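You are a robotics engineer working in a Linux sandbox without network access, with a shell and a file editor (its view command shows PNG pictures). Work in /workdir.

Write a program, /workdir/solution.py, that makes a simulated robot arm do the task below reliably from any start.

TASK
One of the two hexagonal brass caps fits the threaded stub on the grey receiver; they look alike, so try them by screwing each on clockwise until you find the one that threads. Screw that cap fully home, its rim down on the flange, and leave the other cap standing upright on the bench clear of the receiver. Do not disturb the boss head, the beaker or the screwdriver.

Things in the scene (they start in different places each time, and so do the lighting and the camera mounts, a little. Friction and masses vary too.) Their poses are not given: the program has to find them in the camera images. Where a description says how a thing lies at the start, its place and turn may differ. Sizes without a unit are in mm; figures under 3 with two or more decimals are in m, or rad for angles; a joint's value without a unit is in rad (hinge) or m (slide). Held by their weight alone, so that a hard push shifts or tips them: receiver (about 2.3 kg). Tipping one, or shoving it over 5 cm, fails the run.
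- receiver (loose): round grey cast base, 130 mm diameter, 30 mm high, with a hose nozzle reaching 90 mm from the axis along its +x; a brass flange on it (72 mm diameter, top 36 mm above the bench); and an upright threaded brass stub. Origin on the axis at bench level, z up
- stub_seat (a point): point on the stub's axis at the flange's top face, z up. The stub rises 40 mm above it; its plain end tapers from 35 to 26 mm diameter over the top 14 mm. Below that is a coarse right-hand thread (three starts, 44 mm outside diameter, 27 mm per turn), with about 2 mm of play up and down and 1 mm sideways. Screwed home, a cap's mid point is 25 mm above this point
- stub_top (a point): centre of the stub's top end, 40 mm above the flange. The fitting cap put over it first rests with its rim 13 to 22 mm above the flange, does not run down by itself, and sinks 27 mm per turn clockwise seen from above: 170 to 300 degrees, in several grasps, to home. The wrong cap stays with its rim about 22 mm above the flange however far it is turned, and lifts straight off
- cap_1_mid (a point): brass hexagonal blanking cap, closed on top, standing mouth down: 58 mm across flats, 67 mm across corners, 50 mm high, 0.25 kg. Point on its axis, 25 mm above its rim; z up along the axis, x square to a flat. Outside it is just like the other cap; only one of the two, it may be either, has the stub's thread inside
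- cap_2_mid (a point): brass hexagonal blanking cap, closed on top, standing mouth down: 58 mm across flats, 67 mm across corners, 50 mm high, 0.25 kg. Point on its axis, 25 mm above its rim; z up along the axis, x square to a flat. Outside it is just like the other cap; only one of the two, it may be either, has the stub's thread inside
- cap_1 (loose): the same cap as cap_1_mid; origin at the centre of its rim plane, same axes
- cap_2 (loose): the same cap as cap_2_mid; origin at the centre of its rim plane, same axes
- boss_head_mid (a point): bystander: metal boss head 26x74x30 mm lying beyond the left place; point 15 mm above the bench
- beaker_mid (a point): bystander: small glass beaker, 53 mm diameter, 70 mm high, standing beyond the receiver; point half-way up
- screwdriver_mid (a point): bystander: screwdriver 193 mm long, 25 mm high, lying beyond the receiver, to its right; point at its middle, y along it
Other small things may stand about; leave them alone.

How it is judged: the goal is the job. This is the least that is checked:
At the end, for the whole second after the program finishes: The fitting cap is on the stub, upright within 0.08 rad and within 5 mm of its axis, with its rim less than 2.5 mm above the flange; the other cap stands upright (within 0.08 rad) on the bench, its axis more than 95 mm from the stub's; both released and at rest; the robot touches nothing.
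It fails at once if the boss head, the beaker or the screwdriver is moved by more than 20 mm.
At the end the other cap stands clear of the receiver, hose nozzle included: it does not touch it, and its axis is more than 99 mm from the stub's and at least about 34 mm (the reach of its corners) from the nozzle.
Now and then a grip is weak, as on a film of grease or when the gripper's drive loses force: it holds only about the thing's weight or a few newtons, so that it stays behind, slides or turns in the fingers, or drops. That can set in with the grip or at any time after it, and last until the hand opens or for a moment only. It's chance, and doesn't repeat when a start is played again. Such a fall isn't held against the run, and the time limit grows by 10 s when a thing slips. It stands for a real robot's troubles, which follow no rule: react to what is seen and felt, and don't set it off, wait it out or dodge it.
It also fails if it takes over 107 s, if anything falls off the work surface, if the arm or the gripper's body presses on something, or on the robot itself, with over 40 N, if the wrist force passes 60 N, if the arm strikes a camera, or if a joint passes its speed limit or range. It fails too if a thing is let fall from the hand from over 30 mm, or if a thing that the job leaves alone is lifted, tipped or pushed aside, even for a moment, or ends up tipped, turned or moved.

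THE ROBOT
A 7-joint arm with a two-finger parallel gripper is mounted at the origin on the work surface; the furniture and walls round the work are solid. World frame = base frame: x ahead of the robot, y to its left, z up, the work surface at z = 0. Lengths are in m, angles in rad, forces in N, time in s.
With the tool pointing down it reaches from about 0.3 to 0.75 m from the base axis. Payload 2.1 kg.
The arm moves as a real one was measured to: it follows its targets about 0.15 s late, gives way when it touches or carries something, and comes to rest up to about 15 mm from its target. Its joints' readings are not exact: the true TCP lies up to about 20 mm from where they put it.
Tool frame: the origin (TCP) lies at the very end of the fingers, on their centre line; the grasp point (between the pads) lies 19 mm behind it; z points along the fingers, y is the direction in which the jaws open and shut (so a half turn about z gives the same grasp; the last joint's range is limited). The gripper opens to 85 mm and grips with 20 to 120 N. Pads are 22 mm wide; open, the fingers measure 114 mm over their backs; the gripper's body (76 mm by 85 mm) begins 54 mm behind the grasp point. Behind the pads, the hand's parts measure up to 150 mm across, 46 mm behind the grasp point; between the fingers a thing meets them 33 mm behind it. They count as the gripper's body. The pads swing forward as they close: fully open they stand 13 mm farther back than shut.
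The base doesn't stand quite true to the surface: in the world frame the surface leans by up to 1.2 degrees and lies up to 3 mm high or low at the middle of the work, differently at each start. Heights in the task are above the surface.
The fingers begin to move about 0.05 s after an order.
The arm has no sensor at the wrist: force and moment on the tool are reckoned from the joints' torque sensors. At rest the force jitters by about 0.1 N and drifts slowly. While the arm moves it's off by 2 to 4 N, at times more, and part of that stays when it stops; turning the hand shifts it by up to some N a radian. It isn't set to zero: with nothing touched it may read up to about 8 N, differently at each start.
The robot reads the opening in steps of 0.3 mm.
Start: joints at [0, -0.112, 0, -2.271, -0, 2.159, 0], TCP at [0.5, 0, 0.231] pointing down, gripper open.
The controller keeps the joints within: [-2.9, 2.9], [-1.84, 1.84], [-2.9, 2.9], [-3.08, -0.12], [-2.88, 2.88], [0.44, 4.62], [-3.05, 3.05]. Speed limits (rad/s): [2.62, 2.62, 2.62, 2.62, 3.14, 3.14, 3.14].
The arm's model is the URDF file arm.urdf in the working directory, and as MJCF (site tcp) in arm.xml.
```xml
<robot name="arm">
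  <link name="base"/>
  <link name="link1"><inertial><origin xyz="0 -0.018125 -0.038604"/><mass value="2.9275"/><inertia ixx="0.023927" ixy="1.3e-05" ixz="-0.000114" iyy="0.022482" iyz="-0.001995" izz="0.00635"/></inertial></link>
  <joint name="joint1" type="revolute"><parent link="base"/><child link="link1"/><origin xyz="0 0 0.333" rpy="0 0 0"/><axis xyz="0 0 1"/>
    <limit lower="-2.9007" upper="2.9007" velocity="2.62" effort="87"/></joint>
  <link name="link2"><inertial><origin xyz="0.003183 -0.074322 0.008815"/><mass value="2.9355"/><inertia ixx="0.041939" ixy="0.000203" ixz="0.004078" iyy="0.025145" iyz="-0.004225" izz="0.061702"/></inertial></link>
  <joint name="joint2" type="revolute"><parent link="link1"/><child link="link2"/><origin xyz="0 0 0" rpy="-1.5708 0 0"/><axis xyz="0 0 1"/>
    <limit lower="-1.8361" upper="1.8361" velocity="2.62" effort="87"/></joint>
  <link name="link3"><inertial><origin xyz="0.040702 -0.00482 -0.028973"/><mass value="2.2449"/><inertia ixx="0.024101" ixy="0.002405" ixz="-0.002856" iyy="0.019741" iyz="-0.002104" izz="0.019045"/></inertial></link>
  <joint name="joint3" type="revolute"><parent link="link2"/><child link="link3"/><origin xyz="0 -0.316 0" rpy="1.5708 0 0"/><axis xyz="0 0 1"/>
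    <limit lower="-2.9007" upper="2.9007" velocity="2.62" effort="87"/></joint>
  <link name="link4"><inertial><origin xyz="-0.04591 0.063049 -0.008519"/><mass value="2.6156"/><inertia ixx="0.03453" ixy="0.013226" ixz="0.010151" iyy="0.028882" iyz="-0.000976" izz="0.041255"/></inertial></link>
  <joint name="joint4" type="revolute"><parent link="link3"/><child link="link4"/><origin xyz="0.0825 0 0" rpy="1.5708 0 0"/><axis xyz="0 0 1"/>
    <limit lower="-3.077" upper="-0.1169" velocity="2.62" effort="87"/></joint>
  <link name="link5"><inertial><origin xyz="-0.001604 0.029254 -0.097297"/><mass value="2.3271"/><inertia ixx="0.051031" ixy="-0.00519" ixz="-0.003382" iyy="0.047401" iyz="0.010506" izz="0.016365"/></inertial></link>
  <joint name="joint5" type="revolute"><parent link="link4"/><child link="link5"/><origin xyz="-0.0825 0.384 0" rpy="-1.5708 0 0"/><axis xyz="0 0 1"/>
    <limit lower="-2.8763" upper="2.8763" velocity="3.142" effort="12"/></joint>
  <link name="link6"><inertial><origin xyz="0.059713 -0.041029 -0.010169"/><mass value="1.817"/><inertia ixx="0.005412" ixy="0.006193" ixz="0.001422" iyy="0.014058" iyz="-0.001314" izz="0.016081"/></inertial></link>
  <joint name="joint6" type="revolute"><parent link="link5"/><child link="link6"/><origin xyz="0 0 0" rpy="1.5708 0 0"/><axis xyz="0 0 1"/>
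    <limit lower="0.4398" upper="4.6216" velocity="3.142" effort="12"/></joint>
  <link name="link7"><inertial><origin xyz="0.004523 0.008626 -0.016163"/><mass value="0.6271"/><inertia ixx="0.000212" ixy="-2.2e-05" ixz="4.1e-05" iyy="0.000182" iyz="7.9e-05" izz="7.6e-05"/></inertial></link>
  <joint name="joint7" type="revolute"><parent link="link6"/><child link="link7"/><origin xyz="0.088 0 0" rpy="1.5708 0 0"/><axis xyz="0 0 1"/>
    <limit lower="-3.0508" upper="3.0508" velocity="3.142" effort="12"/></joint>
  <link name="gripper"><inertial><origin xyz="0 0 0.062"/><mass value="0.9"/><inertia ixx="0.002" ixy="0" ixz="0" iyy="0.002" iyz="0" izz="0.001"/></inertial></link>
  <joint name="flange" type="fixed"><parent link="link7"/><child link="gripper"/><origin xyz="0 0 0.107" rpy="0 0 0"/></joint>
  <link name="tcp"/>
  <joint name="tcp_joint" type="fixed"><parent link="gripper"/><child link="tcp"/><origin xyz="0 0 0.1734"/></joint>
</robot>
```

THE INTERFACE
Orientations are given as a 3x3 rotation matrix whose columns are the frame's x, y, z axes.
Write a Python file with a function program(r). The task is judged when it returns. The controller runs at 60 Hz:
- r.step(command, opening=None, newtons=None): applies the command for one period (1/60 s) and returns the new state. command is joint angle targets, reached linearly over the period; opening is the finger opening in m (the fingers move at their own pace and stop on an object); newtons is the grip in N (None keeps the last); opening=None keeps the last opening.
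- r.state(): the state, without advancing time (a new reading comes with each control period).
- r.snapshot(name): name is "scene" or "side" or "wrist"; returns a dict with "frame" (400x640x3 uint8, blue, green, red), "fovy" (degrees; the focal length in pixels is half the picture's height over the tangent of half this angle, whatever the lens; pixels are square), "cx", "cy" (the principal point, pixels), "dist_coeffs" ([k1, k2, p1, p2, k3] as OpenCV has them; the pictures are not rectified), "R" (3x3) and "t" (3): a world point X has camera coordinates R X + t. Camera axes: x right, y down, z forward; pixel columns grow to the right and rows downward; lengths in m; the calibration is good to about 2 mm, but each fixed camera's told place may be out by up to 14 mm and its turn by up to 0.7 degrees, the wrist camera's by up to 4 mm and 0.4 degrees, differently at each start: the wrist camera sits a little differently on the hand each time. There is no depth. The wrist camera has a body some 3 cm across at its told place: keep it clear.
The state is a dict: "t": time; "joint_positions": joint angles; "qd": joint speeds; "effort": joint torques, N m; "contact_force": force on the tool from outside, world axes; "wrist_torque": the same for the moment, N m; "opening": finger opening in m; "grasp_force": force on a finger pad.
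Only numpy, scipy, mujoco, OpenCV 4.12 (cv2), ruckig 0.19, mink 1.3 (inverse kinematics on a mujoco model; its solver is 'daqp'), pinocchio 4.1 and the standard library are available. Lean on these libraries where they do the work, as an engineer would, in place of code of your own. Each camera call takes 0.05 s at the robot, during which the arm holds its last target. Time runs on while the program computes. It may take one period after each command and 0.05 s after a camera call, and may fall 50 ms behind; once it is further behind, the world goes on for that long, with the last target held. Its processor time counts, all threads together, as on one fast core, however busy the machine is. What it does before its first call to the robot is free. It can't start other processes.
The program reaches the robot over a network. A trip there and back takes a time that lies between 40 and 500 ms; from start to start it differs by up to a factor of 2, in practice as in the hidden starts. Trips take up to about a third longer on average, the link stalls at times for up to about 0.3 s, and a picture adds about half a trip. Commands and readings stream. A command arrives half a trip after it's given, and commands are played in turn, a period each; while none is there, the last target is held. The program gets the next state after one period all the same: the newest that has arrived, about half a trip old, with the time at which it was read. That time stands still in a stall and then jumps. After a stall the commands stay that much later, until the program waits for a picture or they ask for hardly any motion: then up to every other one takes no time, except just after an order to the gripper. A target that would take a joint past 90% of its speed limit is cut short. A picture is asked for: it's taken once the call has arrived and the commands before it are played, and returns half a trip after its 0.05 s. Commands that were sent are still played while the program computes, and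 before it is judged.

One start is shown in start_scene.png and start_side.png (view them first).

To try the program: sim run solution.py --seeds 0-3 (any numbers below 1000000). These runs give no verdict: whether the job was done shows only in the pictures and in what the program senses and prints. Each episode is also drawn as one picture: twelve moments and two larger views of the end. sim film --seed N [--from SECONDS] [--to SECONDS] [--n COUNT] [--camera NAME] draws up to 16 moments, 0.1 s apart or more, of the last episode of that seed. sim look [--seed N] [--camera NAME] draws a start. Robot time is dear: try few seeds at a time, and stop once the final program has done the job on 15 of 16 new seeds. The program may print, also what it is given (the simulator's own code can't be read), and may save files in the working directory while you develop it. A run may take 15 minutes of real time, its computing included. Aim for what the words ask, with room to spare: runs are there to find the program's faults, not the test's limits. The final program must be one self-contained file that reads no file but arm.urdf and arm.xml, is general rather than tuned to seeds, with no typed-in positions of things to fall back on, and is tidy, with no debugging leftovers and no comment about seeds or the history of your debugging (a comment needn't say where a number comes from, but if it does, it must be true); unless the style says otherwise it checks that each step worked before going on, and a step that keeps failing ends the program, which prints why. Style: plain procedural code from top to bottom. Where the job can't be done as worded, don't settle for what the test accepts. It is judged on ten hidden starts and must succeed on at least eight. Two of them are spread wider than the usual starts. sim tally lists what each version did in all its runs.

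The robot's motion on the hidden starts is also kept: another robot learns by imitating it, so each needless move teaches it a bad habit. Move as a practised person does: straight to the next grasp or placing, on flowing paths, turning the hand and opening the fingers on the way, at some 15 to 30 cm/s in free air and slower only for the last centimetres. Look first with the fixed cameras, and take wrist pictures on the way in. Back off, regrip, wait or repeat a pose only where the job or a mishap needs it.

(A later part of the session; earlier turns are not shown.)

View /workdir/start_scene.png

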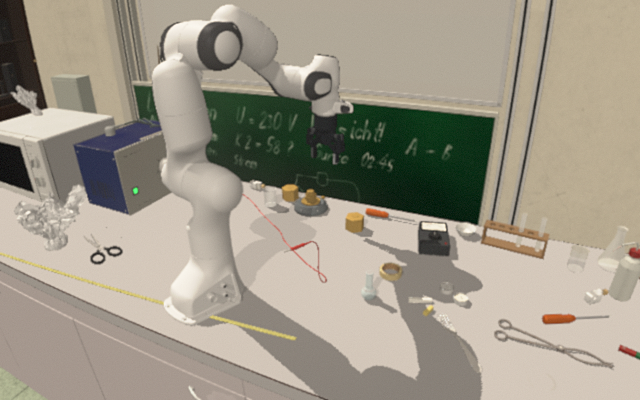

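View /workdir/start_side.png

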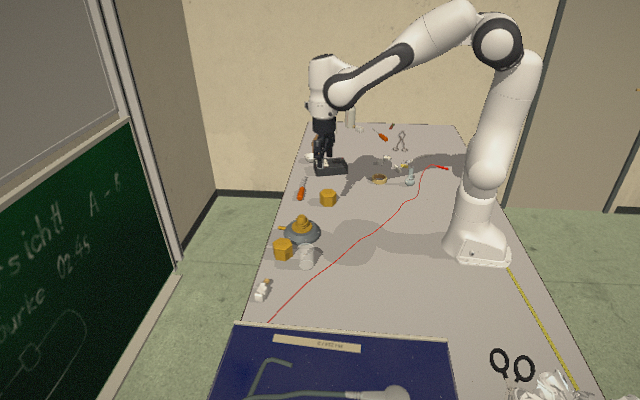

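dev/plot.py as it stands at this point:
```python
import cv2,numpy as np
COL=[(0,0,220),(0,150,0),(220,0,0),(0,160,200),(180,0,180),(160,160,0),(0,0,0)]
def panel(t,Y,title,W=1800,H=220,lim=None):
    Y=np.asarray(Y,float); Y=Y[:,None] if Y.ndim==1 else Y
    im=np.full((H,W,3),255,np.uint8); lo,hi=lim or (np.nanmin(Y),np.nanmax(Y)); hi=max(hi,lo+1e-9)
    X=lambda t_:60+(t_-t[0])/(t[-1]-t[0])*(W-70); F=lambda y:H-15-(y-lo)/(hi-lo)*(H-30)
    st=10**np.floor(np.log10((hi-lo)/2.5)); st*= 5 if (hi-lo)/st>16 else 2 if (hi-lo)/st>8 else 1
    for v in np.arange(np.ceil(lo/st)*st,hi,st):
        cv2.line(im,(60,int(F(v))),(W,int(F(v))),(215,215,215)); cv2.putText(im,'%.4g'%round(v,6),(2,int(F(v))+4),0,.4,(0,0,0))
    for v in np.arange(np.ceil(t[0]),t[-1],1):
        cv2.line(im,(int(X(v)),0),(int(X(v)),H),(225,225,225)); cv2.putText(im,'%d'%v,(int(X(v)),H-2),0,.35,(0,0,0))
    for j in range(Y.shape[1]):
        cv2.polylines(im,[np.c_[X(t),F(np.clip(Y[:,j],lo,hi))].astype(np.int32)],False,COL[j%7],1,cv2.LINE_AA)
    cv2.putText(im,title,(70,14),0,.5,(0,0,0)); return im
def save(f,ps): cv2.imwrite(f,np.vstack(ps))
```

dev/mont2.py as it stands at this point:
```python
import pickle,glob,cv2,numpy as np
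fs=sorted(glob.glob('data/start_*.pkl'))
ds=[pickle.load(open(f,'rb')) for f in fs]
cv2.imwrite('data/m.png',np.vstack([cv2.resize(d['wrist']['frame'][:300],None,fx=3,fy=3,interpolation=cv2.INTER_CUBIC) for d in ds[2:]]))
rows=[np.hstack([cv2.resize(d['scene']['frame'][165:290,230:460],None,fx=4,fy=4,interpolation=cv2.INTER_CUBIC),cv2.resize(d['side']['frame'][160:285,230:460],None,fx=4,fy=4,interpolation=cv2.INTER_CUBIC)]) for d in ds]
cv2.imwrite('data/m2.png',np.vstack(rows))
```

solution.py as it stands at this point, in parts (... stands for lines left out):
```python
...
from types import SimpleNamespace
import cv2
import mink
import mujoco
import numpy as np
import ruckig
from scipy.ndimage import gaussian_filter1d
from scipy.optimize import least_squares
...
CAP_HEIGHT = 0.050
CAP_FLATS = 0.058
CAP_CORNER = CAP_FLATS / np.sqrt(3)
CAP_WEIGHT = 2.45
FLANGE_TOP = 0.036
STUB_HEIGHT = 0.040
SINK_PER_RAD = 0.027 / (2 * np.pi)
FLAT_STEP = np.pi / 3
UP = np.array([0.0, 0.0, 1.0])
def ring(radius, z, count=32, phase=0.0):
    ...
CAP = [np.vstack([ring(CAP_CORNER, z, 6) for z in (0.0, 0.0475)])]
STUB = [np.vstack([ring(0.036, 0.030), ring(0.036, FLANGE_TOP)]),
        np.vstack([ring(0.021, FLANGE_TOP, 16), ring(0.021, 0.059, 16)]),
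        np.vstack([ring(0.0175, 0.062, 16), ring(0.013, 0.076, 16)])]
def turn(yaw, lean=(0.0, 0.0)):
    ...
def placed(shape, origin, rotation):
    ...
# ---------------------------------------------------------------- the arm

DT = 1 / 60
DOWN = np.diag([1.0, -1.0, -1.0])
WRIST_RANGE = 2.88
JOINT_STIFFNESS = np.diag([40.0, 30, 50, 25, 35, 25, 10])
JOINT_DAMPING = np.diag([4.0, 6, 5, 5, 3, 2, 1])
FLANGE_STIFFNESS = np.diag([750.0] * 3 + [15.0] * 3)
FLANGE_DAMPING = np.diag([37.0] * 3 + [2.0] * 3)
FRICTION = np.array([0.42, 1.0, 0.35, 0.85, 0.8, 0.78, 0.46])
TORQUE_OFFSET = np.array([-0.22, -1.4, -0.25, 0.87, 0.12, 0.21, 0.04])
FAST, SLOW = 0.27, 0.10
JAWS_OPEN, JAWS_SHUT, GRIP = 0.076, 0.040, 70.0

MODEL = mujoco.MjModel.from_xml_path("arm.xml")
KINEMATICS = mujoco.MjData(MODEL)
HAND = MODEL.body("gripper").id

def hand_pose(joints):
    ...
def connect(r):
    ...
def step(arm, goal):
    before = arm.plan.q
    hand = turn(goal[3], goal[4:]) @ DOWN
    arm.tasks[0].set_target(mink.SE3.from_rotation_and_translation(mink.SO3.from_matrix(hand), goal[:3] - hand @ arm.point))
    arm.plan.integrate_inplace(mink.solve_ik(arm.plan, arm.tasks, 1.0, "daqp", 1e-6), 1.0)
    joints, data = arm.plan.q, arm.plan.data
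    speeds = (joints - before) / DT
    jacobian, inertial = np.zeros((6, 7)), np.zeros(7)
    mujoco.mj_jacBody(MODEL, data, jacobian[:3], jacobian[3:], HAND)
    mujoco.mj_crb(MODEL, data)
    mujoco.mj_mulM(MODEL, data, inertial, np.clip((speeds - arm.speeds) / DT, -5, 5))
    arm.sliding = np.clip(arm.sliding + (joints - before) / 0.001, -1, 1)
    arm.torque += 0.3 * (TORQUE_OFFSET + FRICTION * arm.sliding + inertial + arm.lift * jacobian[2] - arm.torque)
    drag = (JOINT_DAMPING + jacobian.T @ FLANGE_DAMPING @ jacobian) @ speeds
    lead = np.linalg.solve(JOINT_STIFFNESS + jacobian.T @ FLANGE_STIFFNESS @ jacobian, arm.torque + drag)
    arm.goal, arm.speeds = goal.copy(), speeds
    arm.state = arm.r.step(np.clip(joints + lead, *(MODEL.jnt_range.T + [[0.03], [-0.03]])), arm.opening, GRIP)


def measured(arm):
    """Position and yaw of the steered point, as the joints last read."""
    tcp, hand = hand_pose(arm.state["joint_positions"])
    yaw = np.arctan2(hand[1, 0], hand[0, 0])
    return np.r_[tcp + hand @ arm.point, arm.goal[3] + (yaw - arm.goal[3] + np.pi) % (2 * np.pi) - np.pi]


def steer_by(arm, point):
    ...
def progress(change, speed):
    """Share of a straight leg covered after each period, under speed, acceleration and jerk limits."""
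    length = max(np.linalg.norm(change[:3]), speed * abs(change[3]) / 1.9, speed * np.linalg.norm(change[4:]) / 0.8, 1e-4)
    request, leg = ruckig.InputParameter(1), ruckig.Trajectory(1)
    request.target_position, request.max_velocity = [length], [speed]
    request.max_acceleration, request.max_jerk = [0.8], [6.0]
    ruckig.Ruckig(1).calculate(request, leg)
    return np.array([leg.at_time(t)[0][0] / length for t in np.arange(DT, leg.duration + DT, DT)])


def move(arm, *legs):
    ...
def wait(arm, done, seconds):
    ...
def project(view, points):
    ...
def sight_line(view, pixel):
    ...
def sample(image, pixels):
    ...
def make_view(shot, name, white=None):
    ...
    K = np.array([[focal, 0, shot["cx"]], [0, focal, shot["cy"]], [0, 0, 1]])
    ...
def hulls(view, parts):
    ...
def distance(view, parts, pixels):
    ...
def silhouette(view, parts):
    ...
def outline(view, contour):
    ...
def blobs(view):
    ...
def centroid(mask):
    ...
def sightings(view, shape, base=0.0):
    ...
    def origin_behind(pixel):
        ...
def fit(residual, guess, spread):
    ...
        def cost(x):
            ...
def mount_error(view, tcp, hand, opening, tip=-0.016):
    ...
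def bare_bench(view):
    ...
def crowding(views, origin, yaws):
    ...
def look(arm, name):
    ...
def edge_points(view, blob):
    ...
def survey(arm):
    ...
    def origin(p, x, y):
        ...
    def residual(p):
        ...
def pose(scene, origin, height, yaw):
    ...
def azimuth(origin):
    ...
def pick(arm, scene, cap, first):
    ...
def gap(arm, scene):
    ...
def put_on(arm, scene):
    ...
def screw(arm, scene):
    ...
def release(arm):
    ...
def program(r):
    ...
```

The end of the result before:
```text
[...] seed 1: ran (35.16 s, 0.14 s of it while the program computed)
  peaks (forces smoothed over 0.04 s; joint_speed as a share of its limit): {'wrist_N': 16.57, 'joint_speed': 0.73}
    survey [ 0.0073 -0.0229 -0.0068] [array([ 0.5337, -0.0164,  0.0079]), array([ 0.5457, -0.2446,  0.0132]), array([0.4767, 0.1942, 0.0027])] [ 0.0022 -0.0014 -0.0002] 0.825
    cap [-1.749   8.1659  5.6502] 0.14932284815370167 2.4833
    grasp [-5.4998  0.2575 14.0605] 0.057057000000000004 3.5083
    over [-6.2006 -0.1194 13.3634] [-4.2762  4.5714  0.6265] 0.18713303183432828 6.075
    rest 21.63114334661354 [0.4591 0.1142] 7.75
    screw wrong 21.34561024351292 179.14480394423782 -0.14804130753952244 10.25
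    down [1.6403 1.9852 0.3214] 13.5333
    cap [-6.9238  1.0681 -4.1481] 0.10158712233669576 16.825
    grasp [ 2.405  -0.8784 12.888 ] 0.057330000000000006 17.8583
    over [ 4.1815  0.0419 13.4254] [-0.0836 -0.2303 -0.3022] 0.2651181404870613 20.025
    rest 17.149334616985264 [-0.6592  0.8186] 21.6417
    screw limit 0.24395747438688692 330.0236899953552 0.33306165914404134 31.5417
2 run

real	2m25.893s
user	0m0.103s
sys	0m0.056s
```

```bash
cd /workdir; cat > dev/an.py <<'E'
import pickle,sys,numpy as np,cv2
sys.path[:0]=['dev','.']; from plot import *
import solution as S
from scipy.spatial.transform import Rotation as Rot
log,pics=pickle.load(open('data/s%s.pkl'%sys.argv[1],'rb'))
t0,t1=(float(sys.argv[2]),float(sys.argv[3])) if len(sys.argv)>3 else (0,1e9)
log=[l for l in log if t0<=l[2]['t']<=t1]
g=lambda k:np.array([l[2][k] for l in log]);t=g('t')
P=[S.hand_pose(q) for q in g('joint_positions')];Pd=[S.hand_pose(l[3]) for l in log]
p=np.array([a[0] for a in P]);pd=np.array([a[0] for a in Pd]);d=15
sh=lambda a:[a[0]]*d+list(a[:-d])
re=np.array([Rot.from_matrix(a[1]@b[1].T).as_rotvec() for a,b in zip(P,sh(Pd))])
save('data/m.png',[panel(t,np.c_[p[:,2],pd[:,2]]*1e3,'z meas, des',H=300),panel(t,(p-np.array(sh(pd)))*1e3,'err mm',lim=(-10,10)),panel(t,np.degrees(re),'rot err',lim=(-3,3)),panel(t,g('joint_positions')[:,6],'q7',H=140),panel(t,g('contact_force'),'F'),panel(t,g('wrist_torque')[:,2],'Tz'),panel(t,np.c_[g('opening')*1e3,g('grasp_force')],'opening, grip'),panel(t,np.linalg.norm(np.gradient(pd,axis=0),axis=1)*60,'speed',H=120)])
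ps=[cv2.putText(d['frame'].copy(),'%s %.1f'%(d['by'],d['state']['t']),(5,20),0,.6,(255,0,0),2) for d in pics[2:] if t0<=d['state']['t']<=t1]
while len(ps)%3: ps.append(np.zeros((400,640,3),np.uint8))
if ps: cv2.imwrite('data/m2.png',np.vstack([np.hstack(ps[i:i+3]) for i in range(0,len(ps),3)]))
E
python3 dev/an.py 1; ls pics
```

View /workdir/data/m.png

View /workdir/data/m2.png

```text
film_28_0.png
film_28_1.png
film_6_4.png
film_6_5.png
```

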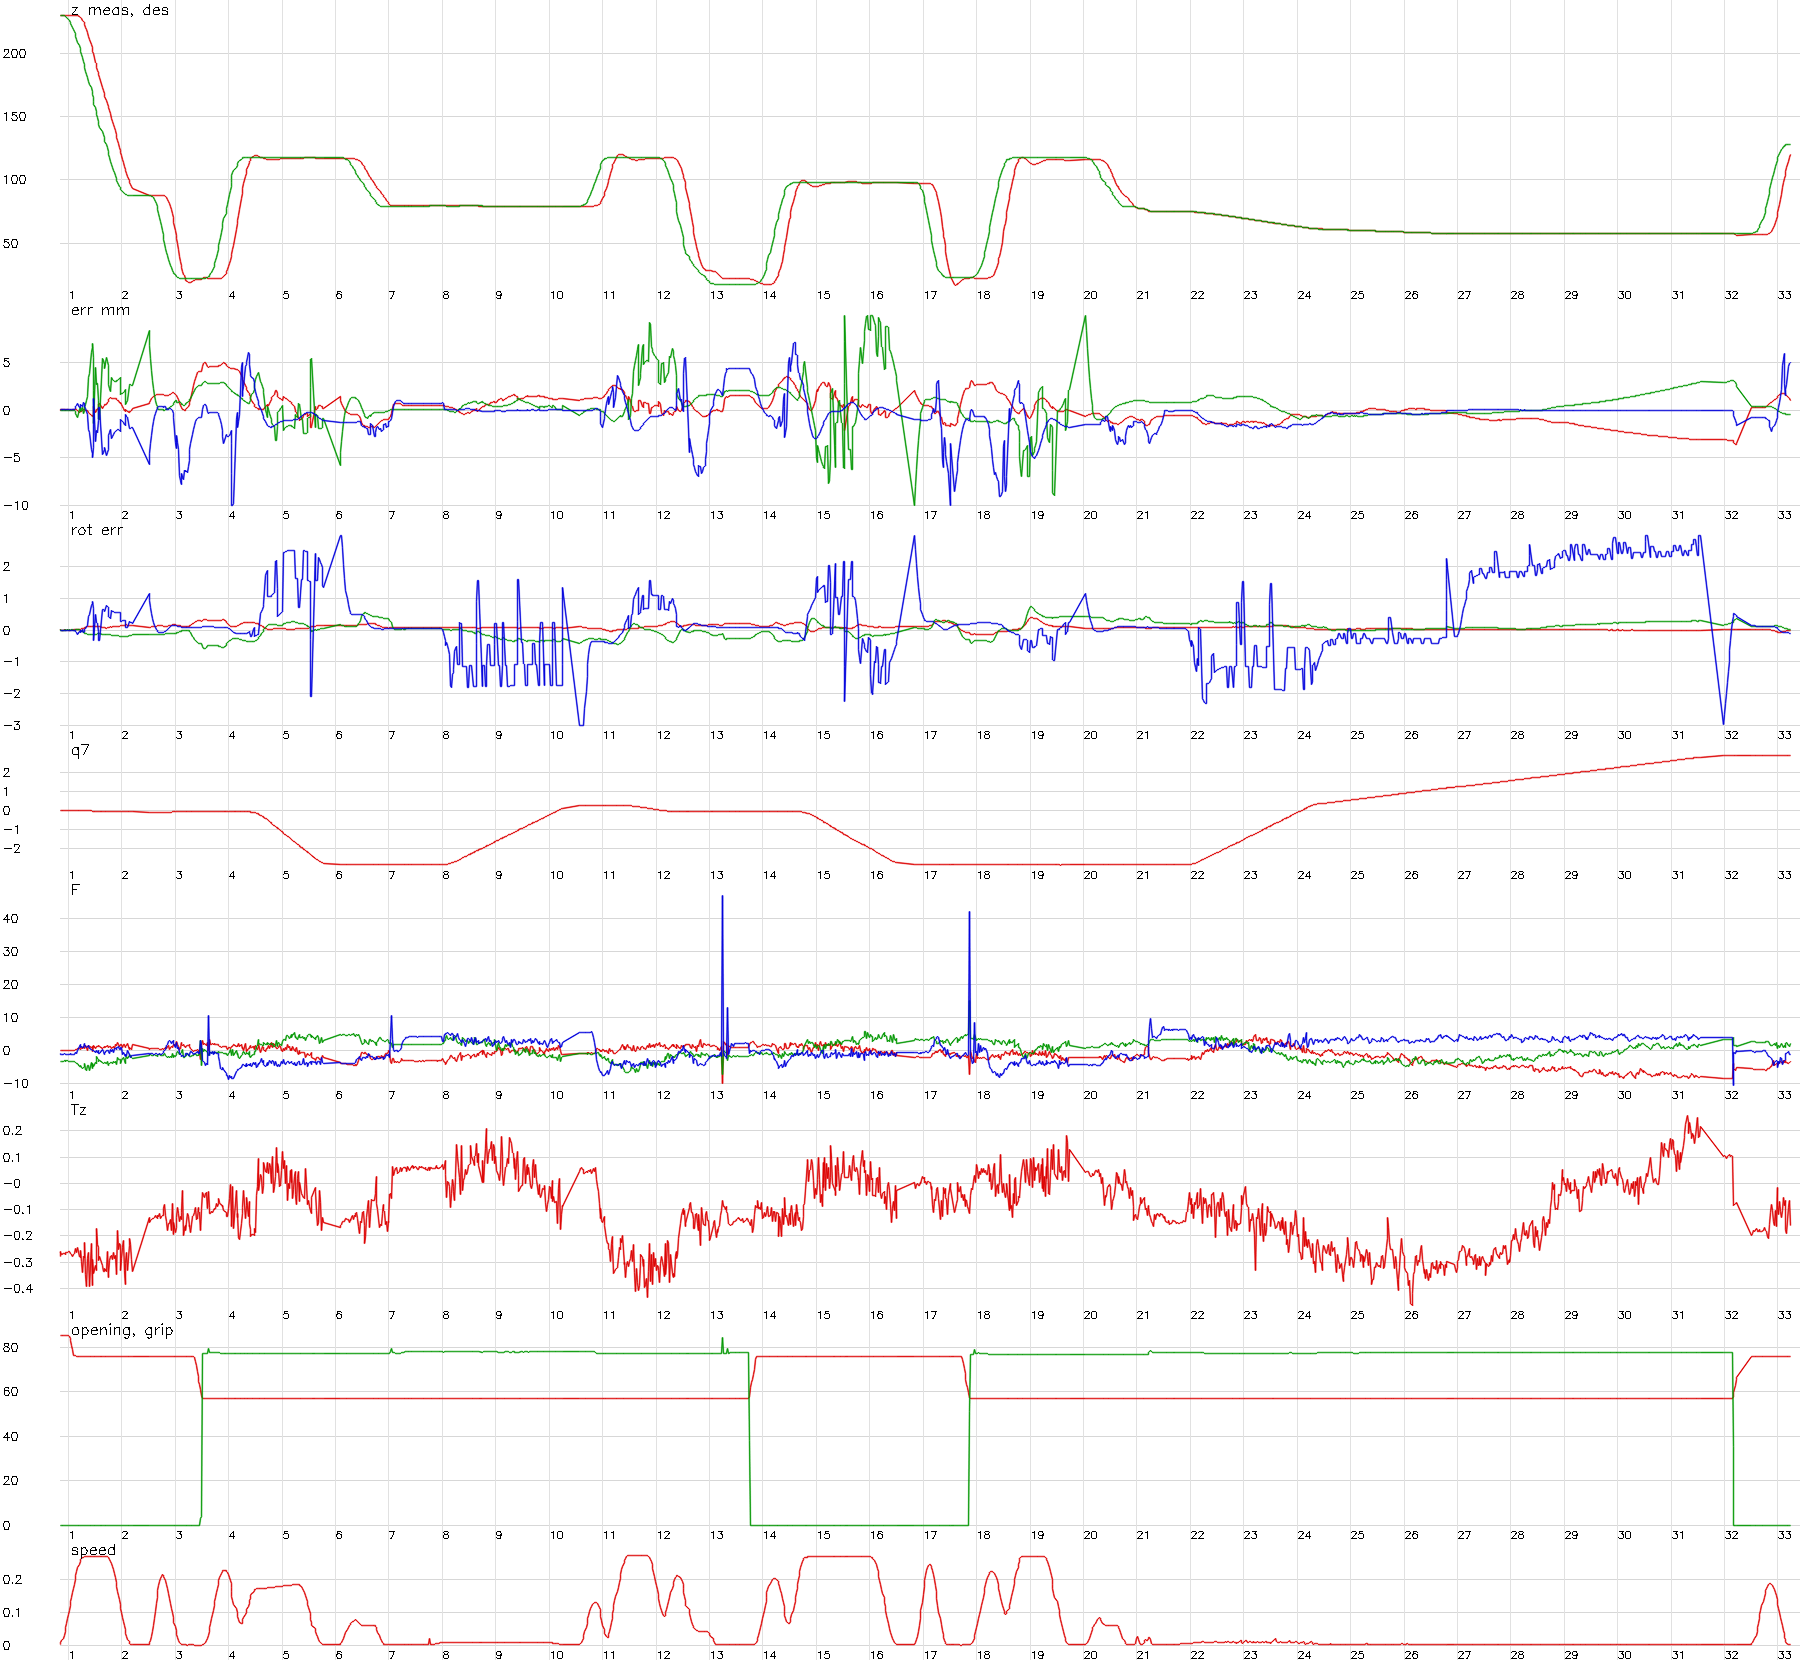

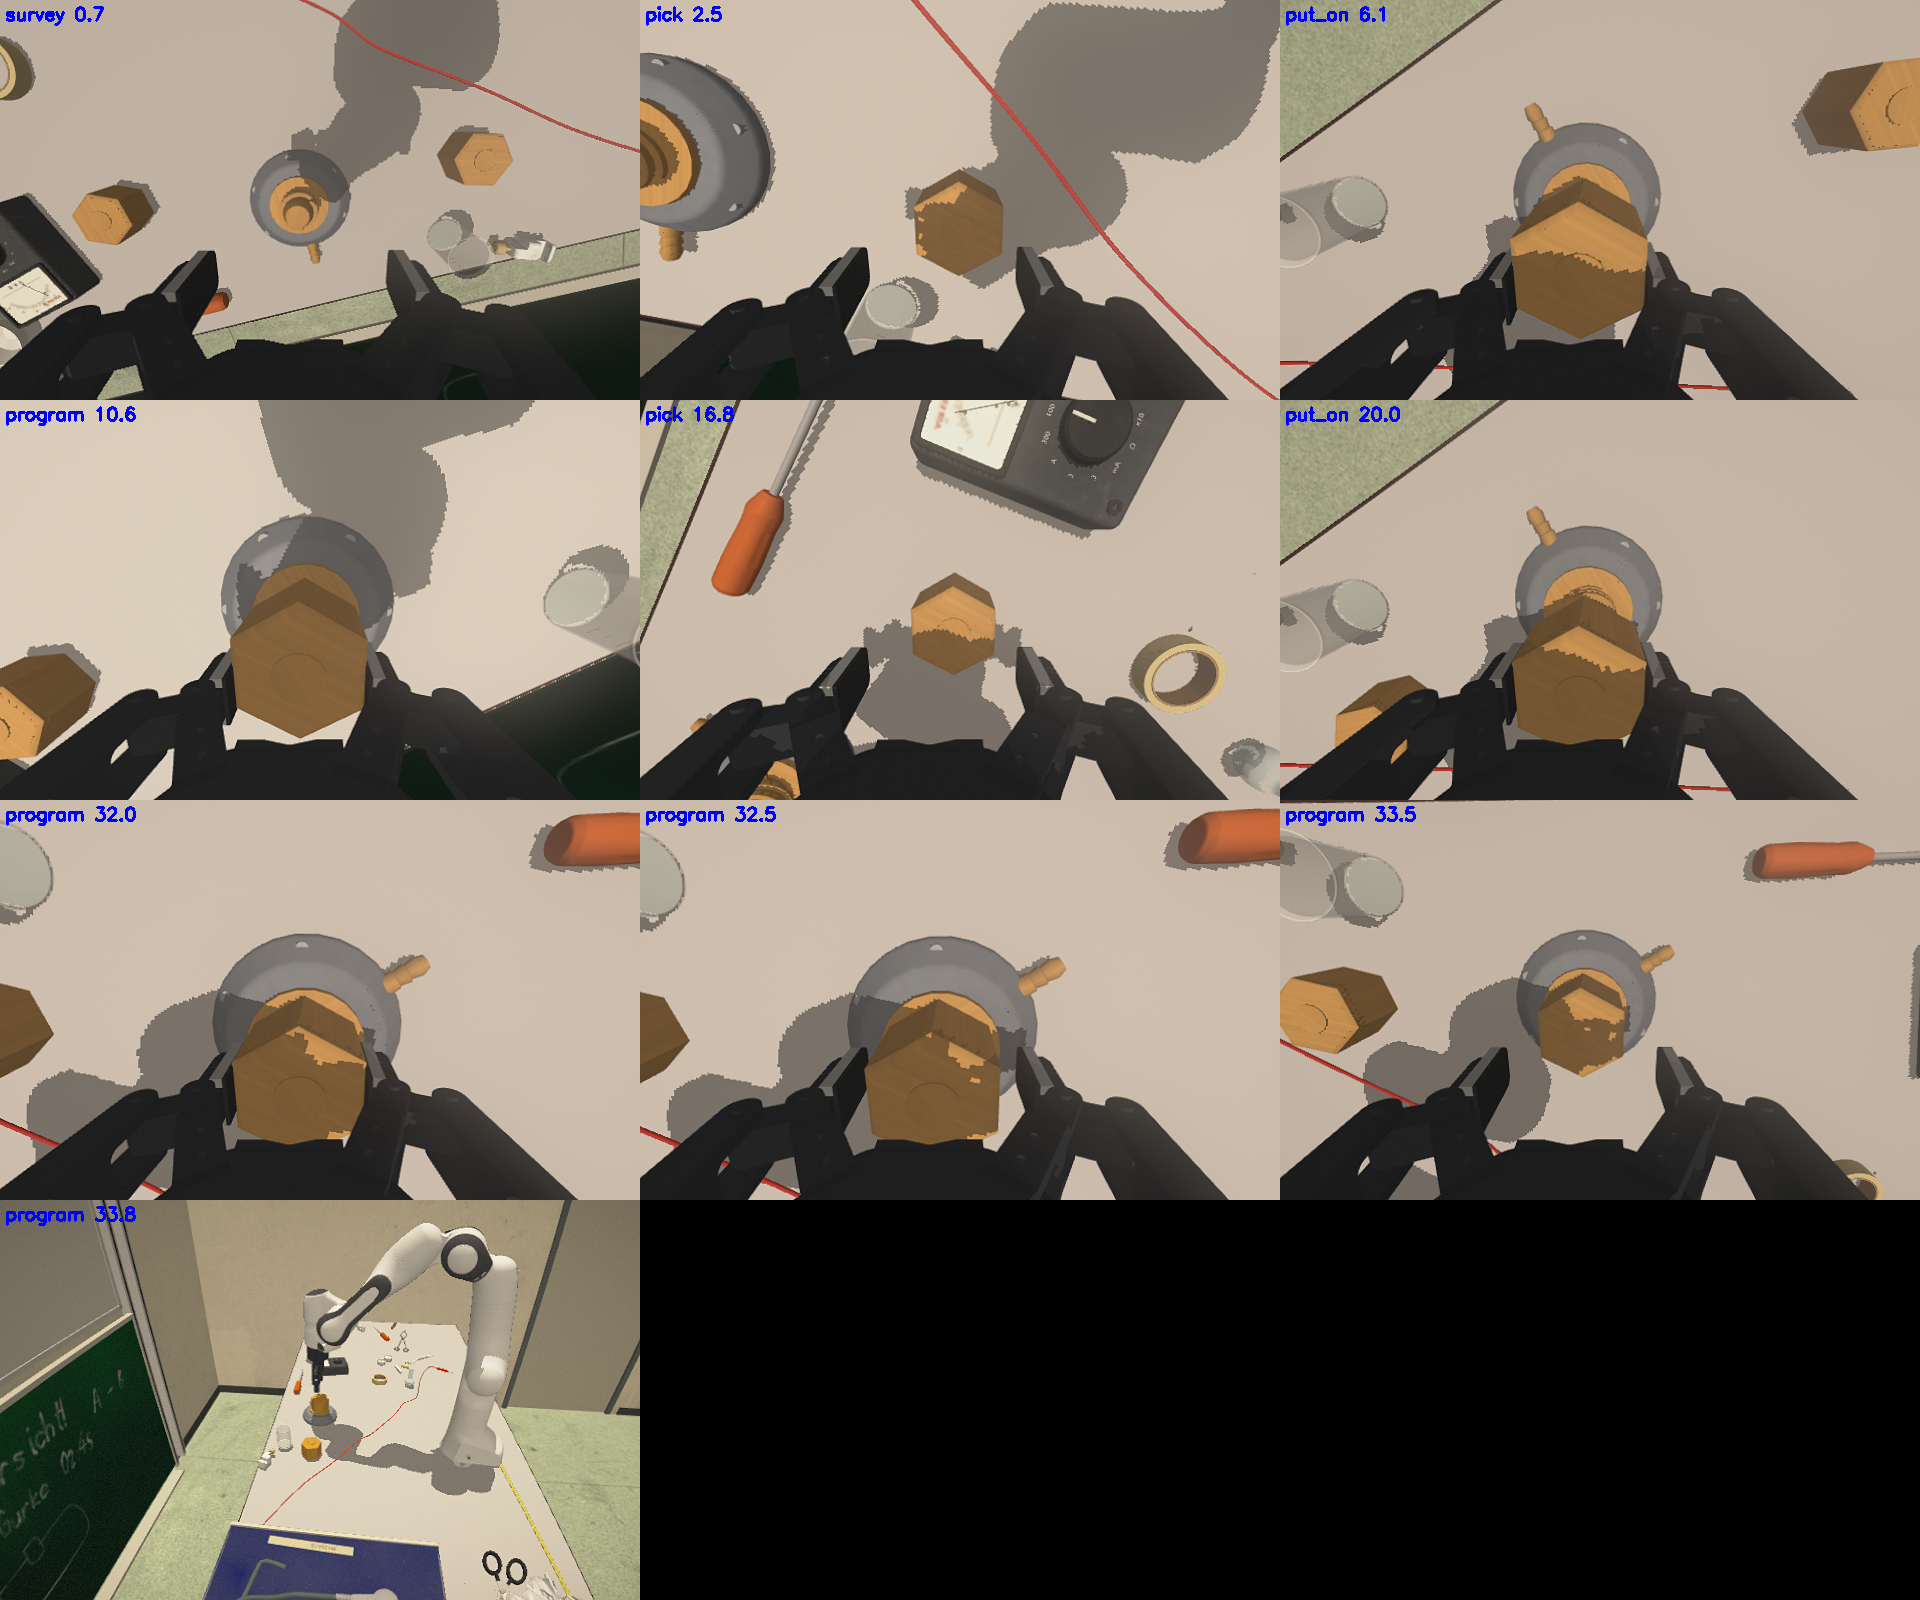

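```bash
cd /workdir; cat > dev/id3.py <<'E'
import pickle,glob,sys,numpy as np,mujoco
sys.path[:0]=['dev','.']; from plot import *
from scipy.optimize import least_squares
np.set_printoptions(precision=3,suppress=True,linewidth=150)
M=mujoco.MjModel.from_xml_path('arm.xml');D=mujoco.MjData(M)
M.opt.gravity[:]=0;M.opt.timestep=1/480;M.opt.integrator=3
H=M.body('gripper').id
segs=[]
def add(qc,st,ks,ok=lambda a,b:True):
    t=np.array([s['t'] for s in st]);q=np.array([s['joint_positions'] for s in st])
    for a,b in ks:
        dt=np.diff(t[a:b])
        if dt.max()>0.06: continue
        segs.append((qc[a-1:b],t[a:b]-np.median(t[a:b]-np.arange(b-a)/60),q[a:b]))
for f in sorted(glob.glob('data/p1_*')):
    log,pics=pickle.load(open(f,'rb'));qc=np.array([l[1] for l in log]);st=[l[2] for l in log]
    mv=np.abs(np.diff([l[0] for l in log],axis=0)).max(1)>0;s=np.where(mv[1:]&~mv[:-1])[0]+1
    add(qc,st,[(a,min(b,len(log))-1) for a,b in zip(s,list(s[1:])+[len(log)])])
print(len(segs),[len(s[0]) for s in segs])
J=np.zeros((6,7))
def sim(p,qc,q0,n,delay):
    Kq=np.array([40,30,50,25,35,25,10.])*p[0];Kd=np.array([4,6,5,5,3,2,1.])*p[1];Kx=np.array([750*p[2]]*3+[15*p[3]]*3);Kxd=np.array([37*p[4]]*3+[2*p[5]]*3)
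    M.dof_frictionloss[:]=np.abs(p[7:14]);M.dof_solref[:]=[.005,1];M.dof_solimp[:,:2]=.999
    D.qpos[:]=q0;D.qvel[:]=0;mujoco.mj_forward(M,D);ts=np.arange(n*8)/480
    tg=np.array([np.interp(ts-delay,np.arange(len(qc))/60,qc[:,j]) for j in range(7)]).T;f=tg[0].copy();out=np.zeros((len(ts),7));a=1-np.exp(-1/480/max(p[6],1e-4))
    for i in range(len(ts)):
        f+=a*(tg[i]-f)
        if i%8==0:
            mujoco.mj_jacBody(M,D,J[:3],J[3:],H);K=np.diag(Kq)+J.T@(Kx[:,None]*J);Dm=np.diag(Kd)+J.T@(Kxd[:,None]*J)
        D.qfrc_applied[:]=K@(f-D.qpos)-Dm@D.qvel-p[14:21];mujoco.mj_step(M,D);out[i]=D.qpos
    return ts,out
def one(p,k,delay):
    qc,t,q=segs[k];ts,o=sim(p,qc,q[0],len(qc),delay)
    return ((np.array([np.interp(t,ts,o[:,j]) for j in range(7)]).T-q)*[1,1,1,1,.6,.6,.2])[::3].ravel()*1e3
p=np.r_[1,1,1,1,1,1,.03,.45,1.05,.37,.88,.83,.81,.48,-.22,-1.4,-.25,.87,.12,.21,.04];ds=np.full(len(segs),.2);p0=p.copy()
sc=np.r_[[.3]*6,.05,[.2]*14];n=len(p)
for it in range(7):
    A=[];b=[]
    for k in range(len(segs)):
        r=one(p,k,ds[k]);Jk=np.zeros((len(r),n+len(segs)))
        for j in range(n):
            e=np.zeros(n);e[j]=sc[j]*.05;Jk[:,j]=(one(p+e,k,ds[k])-r)/.05
        Jk[:,n+k]=(one(p,k,ds[k]+.002)-r)/.002*.05
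        w=1/np.sqrt(1+(r/1.5)**2);A.append(Jk*w[:,None]);b.append(r*w)
    A=np.vstack(A+[np.eye(n+len(segs))*3]);b=np.r_[np.concatenate(b),(p-p0)/sc*3,np.zeros(len(segs))]
    x=-np.linalg.lstsq(A,b,rcond=None)[0];p+=x[:n]*sc;ds+=x[n:]*.05;p[6]=max(p[6],.002)
    print(it,b.std(),p[:7],ds,flush=True)
print(p[7:14],p[14:])
E
time python3 dev/id3.py
```

```bash
cd /workdir; cat > dev/bundle.py <<'E'
import sys,pickle,copy; sys.path[:0]=['dev','.']
from solution import *
from scipy.spatial.transform import Rotation
np.set_printoptions(precision=1,suppress=True,linewidth=190)
for seed in sys.argv[1:]:
    obs=[];objs=[];log,pics=pickle.load(open('data/s%s.pkl'%seed,'rb'));white=None;moved=[]
    for d in pics[2:]:
        if d['name']!='wrist':continue
        v=make_view(d,'wrist',white);q=d['state']['joint_positions'];p,R=hand_pose(q)
        if white is None: mp=R.T@(v.eye-p);mR=v.R@R;me=R.T@v.R.T@mount_error(v,p,R,d['state']['opening'])
        white=v.white
        if d['by']=='program': continue
        for x,y in zip(sightings(v,CAP),sightings(v,STUB)):
            s=x if x.match>y.match else y
            if s.match<.75: continue
            k=[i for i,o in enumerate(objs) if np.linalg.norm(o.origin[:2]-s.origin[:2])<.04]
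            if not k:
                if d['by']!='survey': continue
                objs.append(s);k=[len(objs)-1]
            if k[0] in moved: continue
            obs.append((v,q,k[0],edge_points(v,s.blob)[::2]))
        if d['by']=='pick': moved.append(min(range(len(objs)),key=lambda i:np.linalg.norm(objs[i].origin[:2]-p[:2])))
    def res(x):
        out=[];Rp=turn(0,x[14:16])
        cap=[np.vstack([ring(CAP_CORNER,x[16],6),ring(CAP_CORNER,.05+x[17],6)])]
        for v,q,k,pts in obs:
            p,R=hand_pose(q+x[:7]);w=copy.copy(v);w.eye=p+R@(mp+me+x[7:10]);w.R=mR@Rotation.from_rotvec(x[10:13]).as_matrix()@R.T
            o=x[18+3*k:21+3*k];org=np.array([.5,0,x[13]])+Rp@[o[0]-.5,o[1],0]
            out.append(distance(w,placed(cap if objs[k].shape is CAP else STUB,org,Rp@turn(o[2])),pts))
        return np.concatenate(out)
    g=np.r_[np.zeros(16),0,-.002,np.concatenate([[*o.origin[:2],o.yaw] for o in objs])]
    sp=np.r_[[.015]*7,[.0007]*3,[.003]*3,.002,.009,.009,.002,.002,[.03,.03,.3]*len(objs)]
    x=g
    for sc in (3,.4):
        def cost(z):
            e=res(g+z*sp)/sc;return np.r_[sc*np.sign(e)*np.sqrt(np.log1p(e*e)),z*.7]
        x=g+sp*least_squares(cost,(x-g)/sp,method='lm',xtol=1e-4).x
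    print(seed,len(obs),'med %.2f'%np.median(abs(res(x))),'dq',x[:7]*1e3,'mount',x[7:10]*1e3,x[10:13]*1e3,'plane',x[13:16]*1e3,'cap',x[16:18]*1e3)
E
python3 dev/bundle.py 0 1
```

```text
8 [48, 48, 144, 168, 121, 48, 48, 121]
0 0.7241609401311878 [0.992 1.12  0.923 0.994 1.077 0.851 0.016] [0.201 0.204 0.186 0.178 0.175 0.198 0.2   0.178]
1 0.5355597112786545 [0.996 1.079 0.912 0.956 1.011 0.873 0.016] [0.2   0.206 0.178 0.174 0.175 0.195 0.197 0.179]
2 0.48998116832025573 [0.99  1.075 0.908 0.972 0.978 0.898 0.015] [0.199 0.206 0.178 0.175 0.177 0.192 0.194 0.18 ]
3 0.4877239331052149 [0.993 1.077 0.904 0.969 0.959 0.901 0.014] [0.198 0.205 0.178 0.176 0.178 0.191 0.191 0.181]
4 0.48981907778669076 [0.993 1.078 0.903 0.967 0.951 0.902 0.013] [0.198 0.205 0.178 0.177 0.178 0.189 0.19  0.182]
5 0.49143863485833533 [0.992 1.078 0.903 0.963 0.946 0.898 0.013] [0.198 0.205 0.178 0.177 0.178 0.189 0.19  0.182]
6 0.49253449672825567 [0.99  1.077 0.904 0.959 0.945 0.894 0.013] [0.198 0.206 0.178 0.176 0.178 0.189 0.189 0.182]
[0.801 1.084 0.65  0.835 0.866 0.871 0.47 ] [-0.218 -1.299 -0.283  0.769  0.099  0.1    0.02 ]

real	0m43.160s
user	0m43.102s
sys	0m0.592s
```

```text
0 4 med 0.08 dq [ -0.5   6.2  -6.3 -11.7  19.8  -1.8   1.5] mount [-0.1 -0.   0.1] [-1.4  0.5 -0. ] plane [ 0.5  6.5 -4.7] cap [ 1.3 -1.4]
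1 6 med 0.08 dq [ -4.4   7.2   3.5  -3.2  23.1 -17.   -7.3] mount [-0.  0. -0.] [-0.6  1.   0.2] plane [-0.2 -0.3 14.4] cap [ 2.6 -0. ]
```

```bash
cd /workdir; cat > dev/fake.py <<'E'
import sys,pickle,numpy as np,mujoco
sys.path[:0]=['dev','.']; from plot import *
import solution as S
P=np.r_[.99,1.077,.904,.96,.945,.894,.013,0.801,1.084,0.65,0.835,0.866,0.871,0.47,-0.218,-1.299,-0.283,0.769,0.099,0.1,0.02]
class Fake:
    def __init__(s,q0,p=P):
        s.M=mujoco.MjModel.from_xml_path('arm.xml');s.D=mujoco.MjData(s.M);s.M.opt.gravity[:]=0;s.M.opt.timestep=1/480;s.p=p
        s.M.dof_frictionloss[:]=p[7:14];s.M.dof_solref[:]=[.005,1];s.M.dof_solimp[:,:2]=.999;s.D.qpos[:]=q0;mujoco.mj_forward(s.M,s.D);s.f=q0.copy();s.last=q0.copy();s.log=[]
    def state(s): return dict(joint_positions=s.D.qpos.copy(),t=s.D.time,opening=.057,grasp_force=70,qd=s.D.qvel.copy())
    def step(s,q,o=None,n=None):
        p=s.p;J=np.zeros((6,7));mujoco.mj_jacBody(s.M,s.D,J[:3],J[3:],S.HAND)
        K=S.np.diag([40,30,50,25,35,25,10.])*p[0]+J.T@(np.array([750*p[2]]*3+[15*p[3]]*3)[:,None]*J);Dm=np.diag([4,6,5,5,3,2,1.])*p[1]+J.T@(np.array([37*p[4]]*3+[2*p[5]]*3)[:,None]*J)
        for i in range(8):
            s.f+=(1-np.exp(-1/480/p[6]))*(s.last+(q-s.last)*(i+1)/8-s.f)
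            s.D.qfrc_applied[:]=K@(s.f-s.D.qpos)-Dm@s.D.qvel-p[14:21];mujoco.mj_step(s.M,s.D)
        s.last=q;a=sys._getframe(1).f_locals.get('arm');s.log.append((s.D.qpos.copy(),a.plan.q if a else None));return s.state()
if __name__=='__main__':
    log,pics=pickle.load(open('data/s1.pkl','rb'));ps=[]
    for d in pics:
        if d['by']!='pick':continue
        k=d['k'];f=Fake(pics[2]['state']['joint_positions'] )
        for l in log[:k]: f.step(l[0])
        for _ in range(16): f.step(log[k-1][0])
        f.log=[]
        for l in log[k:k+60]: f.step(l[0])
        des=S.hand_pose(log[k+50][3])[0]
        a=np.array([S.hand_pose(x[0])[0] for x in f.log])-des;b=np.array([S.hand_pose(l[2]['joint_positions'])[0] for l in log[k+13:k+73]])-des
        ps.append(panel(np.arange(60)/60,np.c_[a,b]*1e3,'sim xyz / real xyz',H=400,lim=(-10,15),W=1000))
    save('data/m.png',ps)
E
python3 dev/fake.py
```

View /workdir/data/m.png

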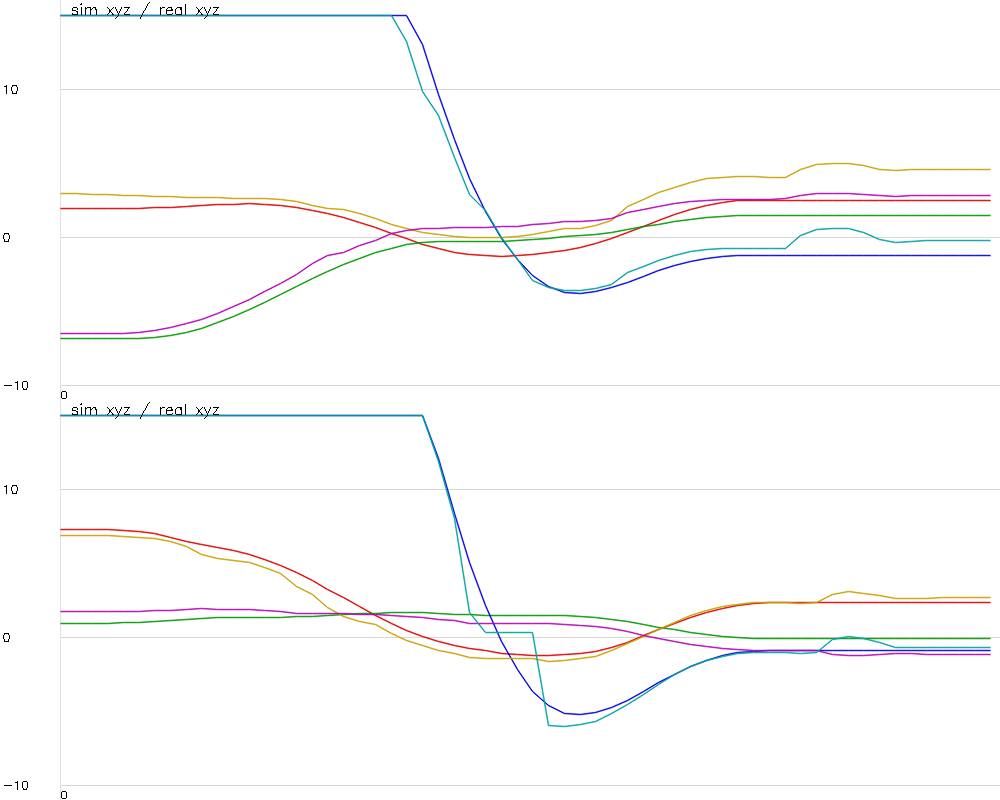

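```bash
cd /workdir; python3 - <<'E'
s=open('solution.py').read()
a=s.index('    joints, data = arm.plan.q, arm.plan.data');b=s.index('def measured')
s=s[:a]+'''    data, speeds = arm.plan.data, (arm.plan.q - joints) / DT
    jacobian, inertial = np.zeros((6, 7)), np.zeros(7)
    mujoco.mj_jacBody(MODEL, data, jacobian[:3], jacobian[3:], HAND)
    mujoco.mj_crb(MODEL, data)
    mujoco.mj_mulM(MODEL, data, inertial, np.clip((speeds - arm.speeds) / DT, -6, 6))
    arm.sliding = np.clip(arm.sliding + speeds * DT / TUNE[0], -1, 1)
    arm.torque += TUNE[1] * (TORQUE_OFFSET + TUNE[2] * FRICTION * arm.sliding + arm.lift * jacobian[2] - arm.torque)
    drag = TUNE[3] * (JOINT_DAMPING + jacobian.T @ FLANGE_DAMPING @ jacobian) @ (speeds + arm.speeds) / 2
    lead = np.linalg.solve(JOINT_STIFFNESS + jacobian.T @ FLANGE_STIFFNESS @ jacobian, arm.torque + drag + TUNE[4] * inertial)
    arm.goal, arm.speeds = goal.copy(), speeds
    arm.state = arm.r.step(np.clip(joints + lead, *(MODEL.jnt_range.T + [[0.03], [-0.03]])), arm.opening, GRIP)


'''+s[b:]
s=s.replace('    before = arm.plan.q\n','    joints = arm.plan.q\n').replace('[0.8], [6.0]','[TUNE[5]], [TUNE[6]]')
s=s.replace('FAST, SLOW','TUNE = [0.001, 0.3, 1, 1, 1, 0.8, 6]\nFAST, SLOW')
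s=s.replace('[0.42, 1.0, 0.35, 0.85, 0.8, 0.78, 0.46]','[0.7, 1.05, 0.6, 0.85, 0.85, 0.85, 0.47]').replace('[-0.22, -1.4, -0.25, 0.87, 0.12, 0.21, 0.04]','[-0.22, -1.33, -0.28, 0.8, 0.1, 0.14, 0.03]').replace('[750.0] * 3','[700.0] * 3').replace('[37.0] * 3','[35.0] * 3')
open('solution.py','w').write(s)
E
cat > dev/tune.py <<'E'
from fake import *
np.set_printoptions(precision=2,suppress=True,linewidth=150)
def trial(seed):
    g=np.random.default_rng(seed);p=P.copy();p[7:14]*=g.uniform(.9,1.1,7)
    f=Fake(np.array([0,-.109,0,-2.27,0,2.159,0]),p);arm=S.connect(f)
    c=np.array([g.uniform(.38,.6),g.choice([-1,1])*g.uniform(.15,.33),0]);yaw=g.uniform(0,2);lean=g.normal(0,.01,2)
    err=lambda:(S.hand_pose(f.D.qpos)[0]-S.hand_pose(arm.plan.q)[0])*1e3
    hold=lambda n:[f.step(f.last) for _ in range(n)]
    S.move(arm,(np.r_[c[:2],.085,yaw,lean],.27,0));hold(20);e0=err()
    c[:2]+=g.normal(0,.004,2);k=len(f.log)
    S.move(arm,(np.r_[c[:2],.06,yaw,lean],.27,0),(np.r_[c[:2],.014,yaw,lean],.12,.35));S.wait(arm,lambda:False,.4);e1=err()
    ov=min(S.hand_pose(x[0])[0][2] for x in f.log[k:])*1e3-14
    b=np.array([g.uniform(.45,.57),g.uniform(-.1,.1),0])
    S.move(arm,(np.r_[c[:2],.11,yaw,lean],.27,0),(np.r_[b[:2],.11,2.8,lean],.27,.3));hold(20);e2=err()
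    b[:2]+=g.normal(0,.003,2)
    S.move(arm,(np.r_[b[:2],.098,2.8,lean],.27,0),(np.r_[b[:2],.08,2.8,lean],.06,.25));S.wait(arm,lambda:False,.1);e3=err()
    return np.r_[e0,e1,ov,e2,e3,f.D.time]
for T in ([.001,.3,1,1,1,.8,6],[.001,.3,1,1,1,.7,3.5],[.001,.6,1,1,1,.7,3.5],[.001,.3,.85,1,1,.7,3.5],[.001,.3,1,.7,1,.7,3.5],[.001,.3,1,.5,1,.7,3.5],[.0004,.3,1,.7,1,.7,3.5],[.001,.3,1,0,0,.7,3.5],[.001,.3,.9,.7,1,.7,3.5]):
    S.TUNE[:]=T;A=np.array([trial(s) for s in range(14)]);print(T,np.sqrt((A**2).mean(0)))
E
cd dev; ln -sf ../arm.xml .; cd ..; PYTHONPATH=dev python3 dev/tune.py
```

```text
Traceback (most recent call last):
  File "/workdir/dev/tune.py", line 1, in <module>
    from fake import *
  File "/workdir/dev/fake.py", line 2, in <module>
    sys.path[:0]=['dev','.']; from plot import *
                              ^^^^^^^^^^^^^^^^^^
  File "/workdir/dev/plot.py", line 1, in <module>
    import cv2,numpy as np
ModuleNotFoundError: No module named 'cv2'
```

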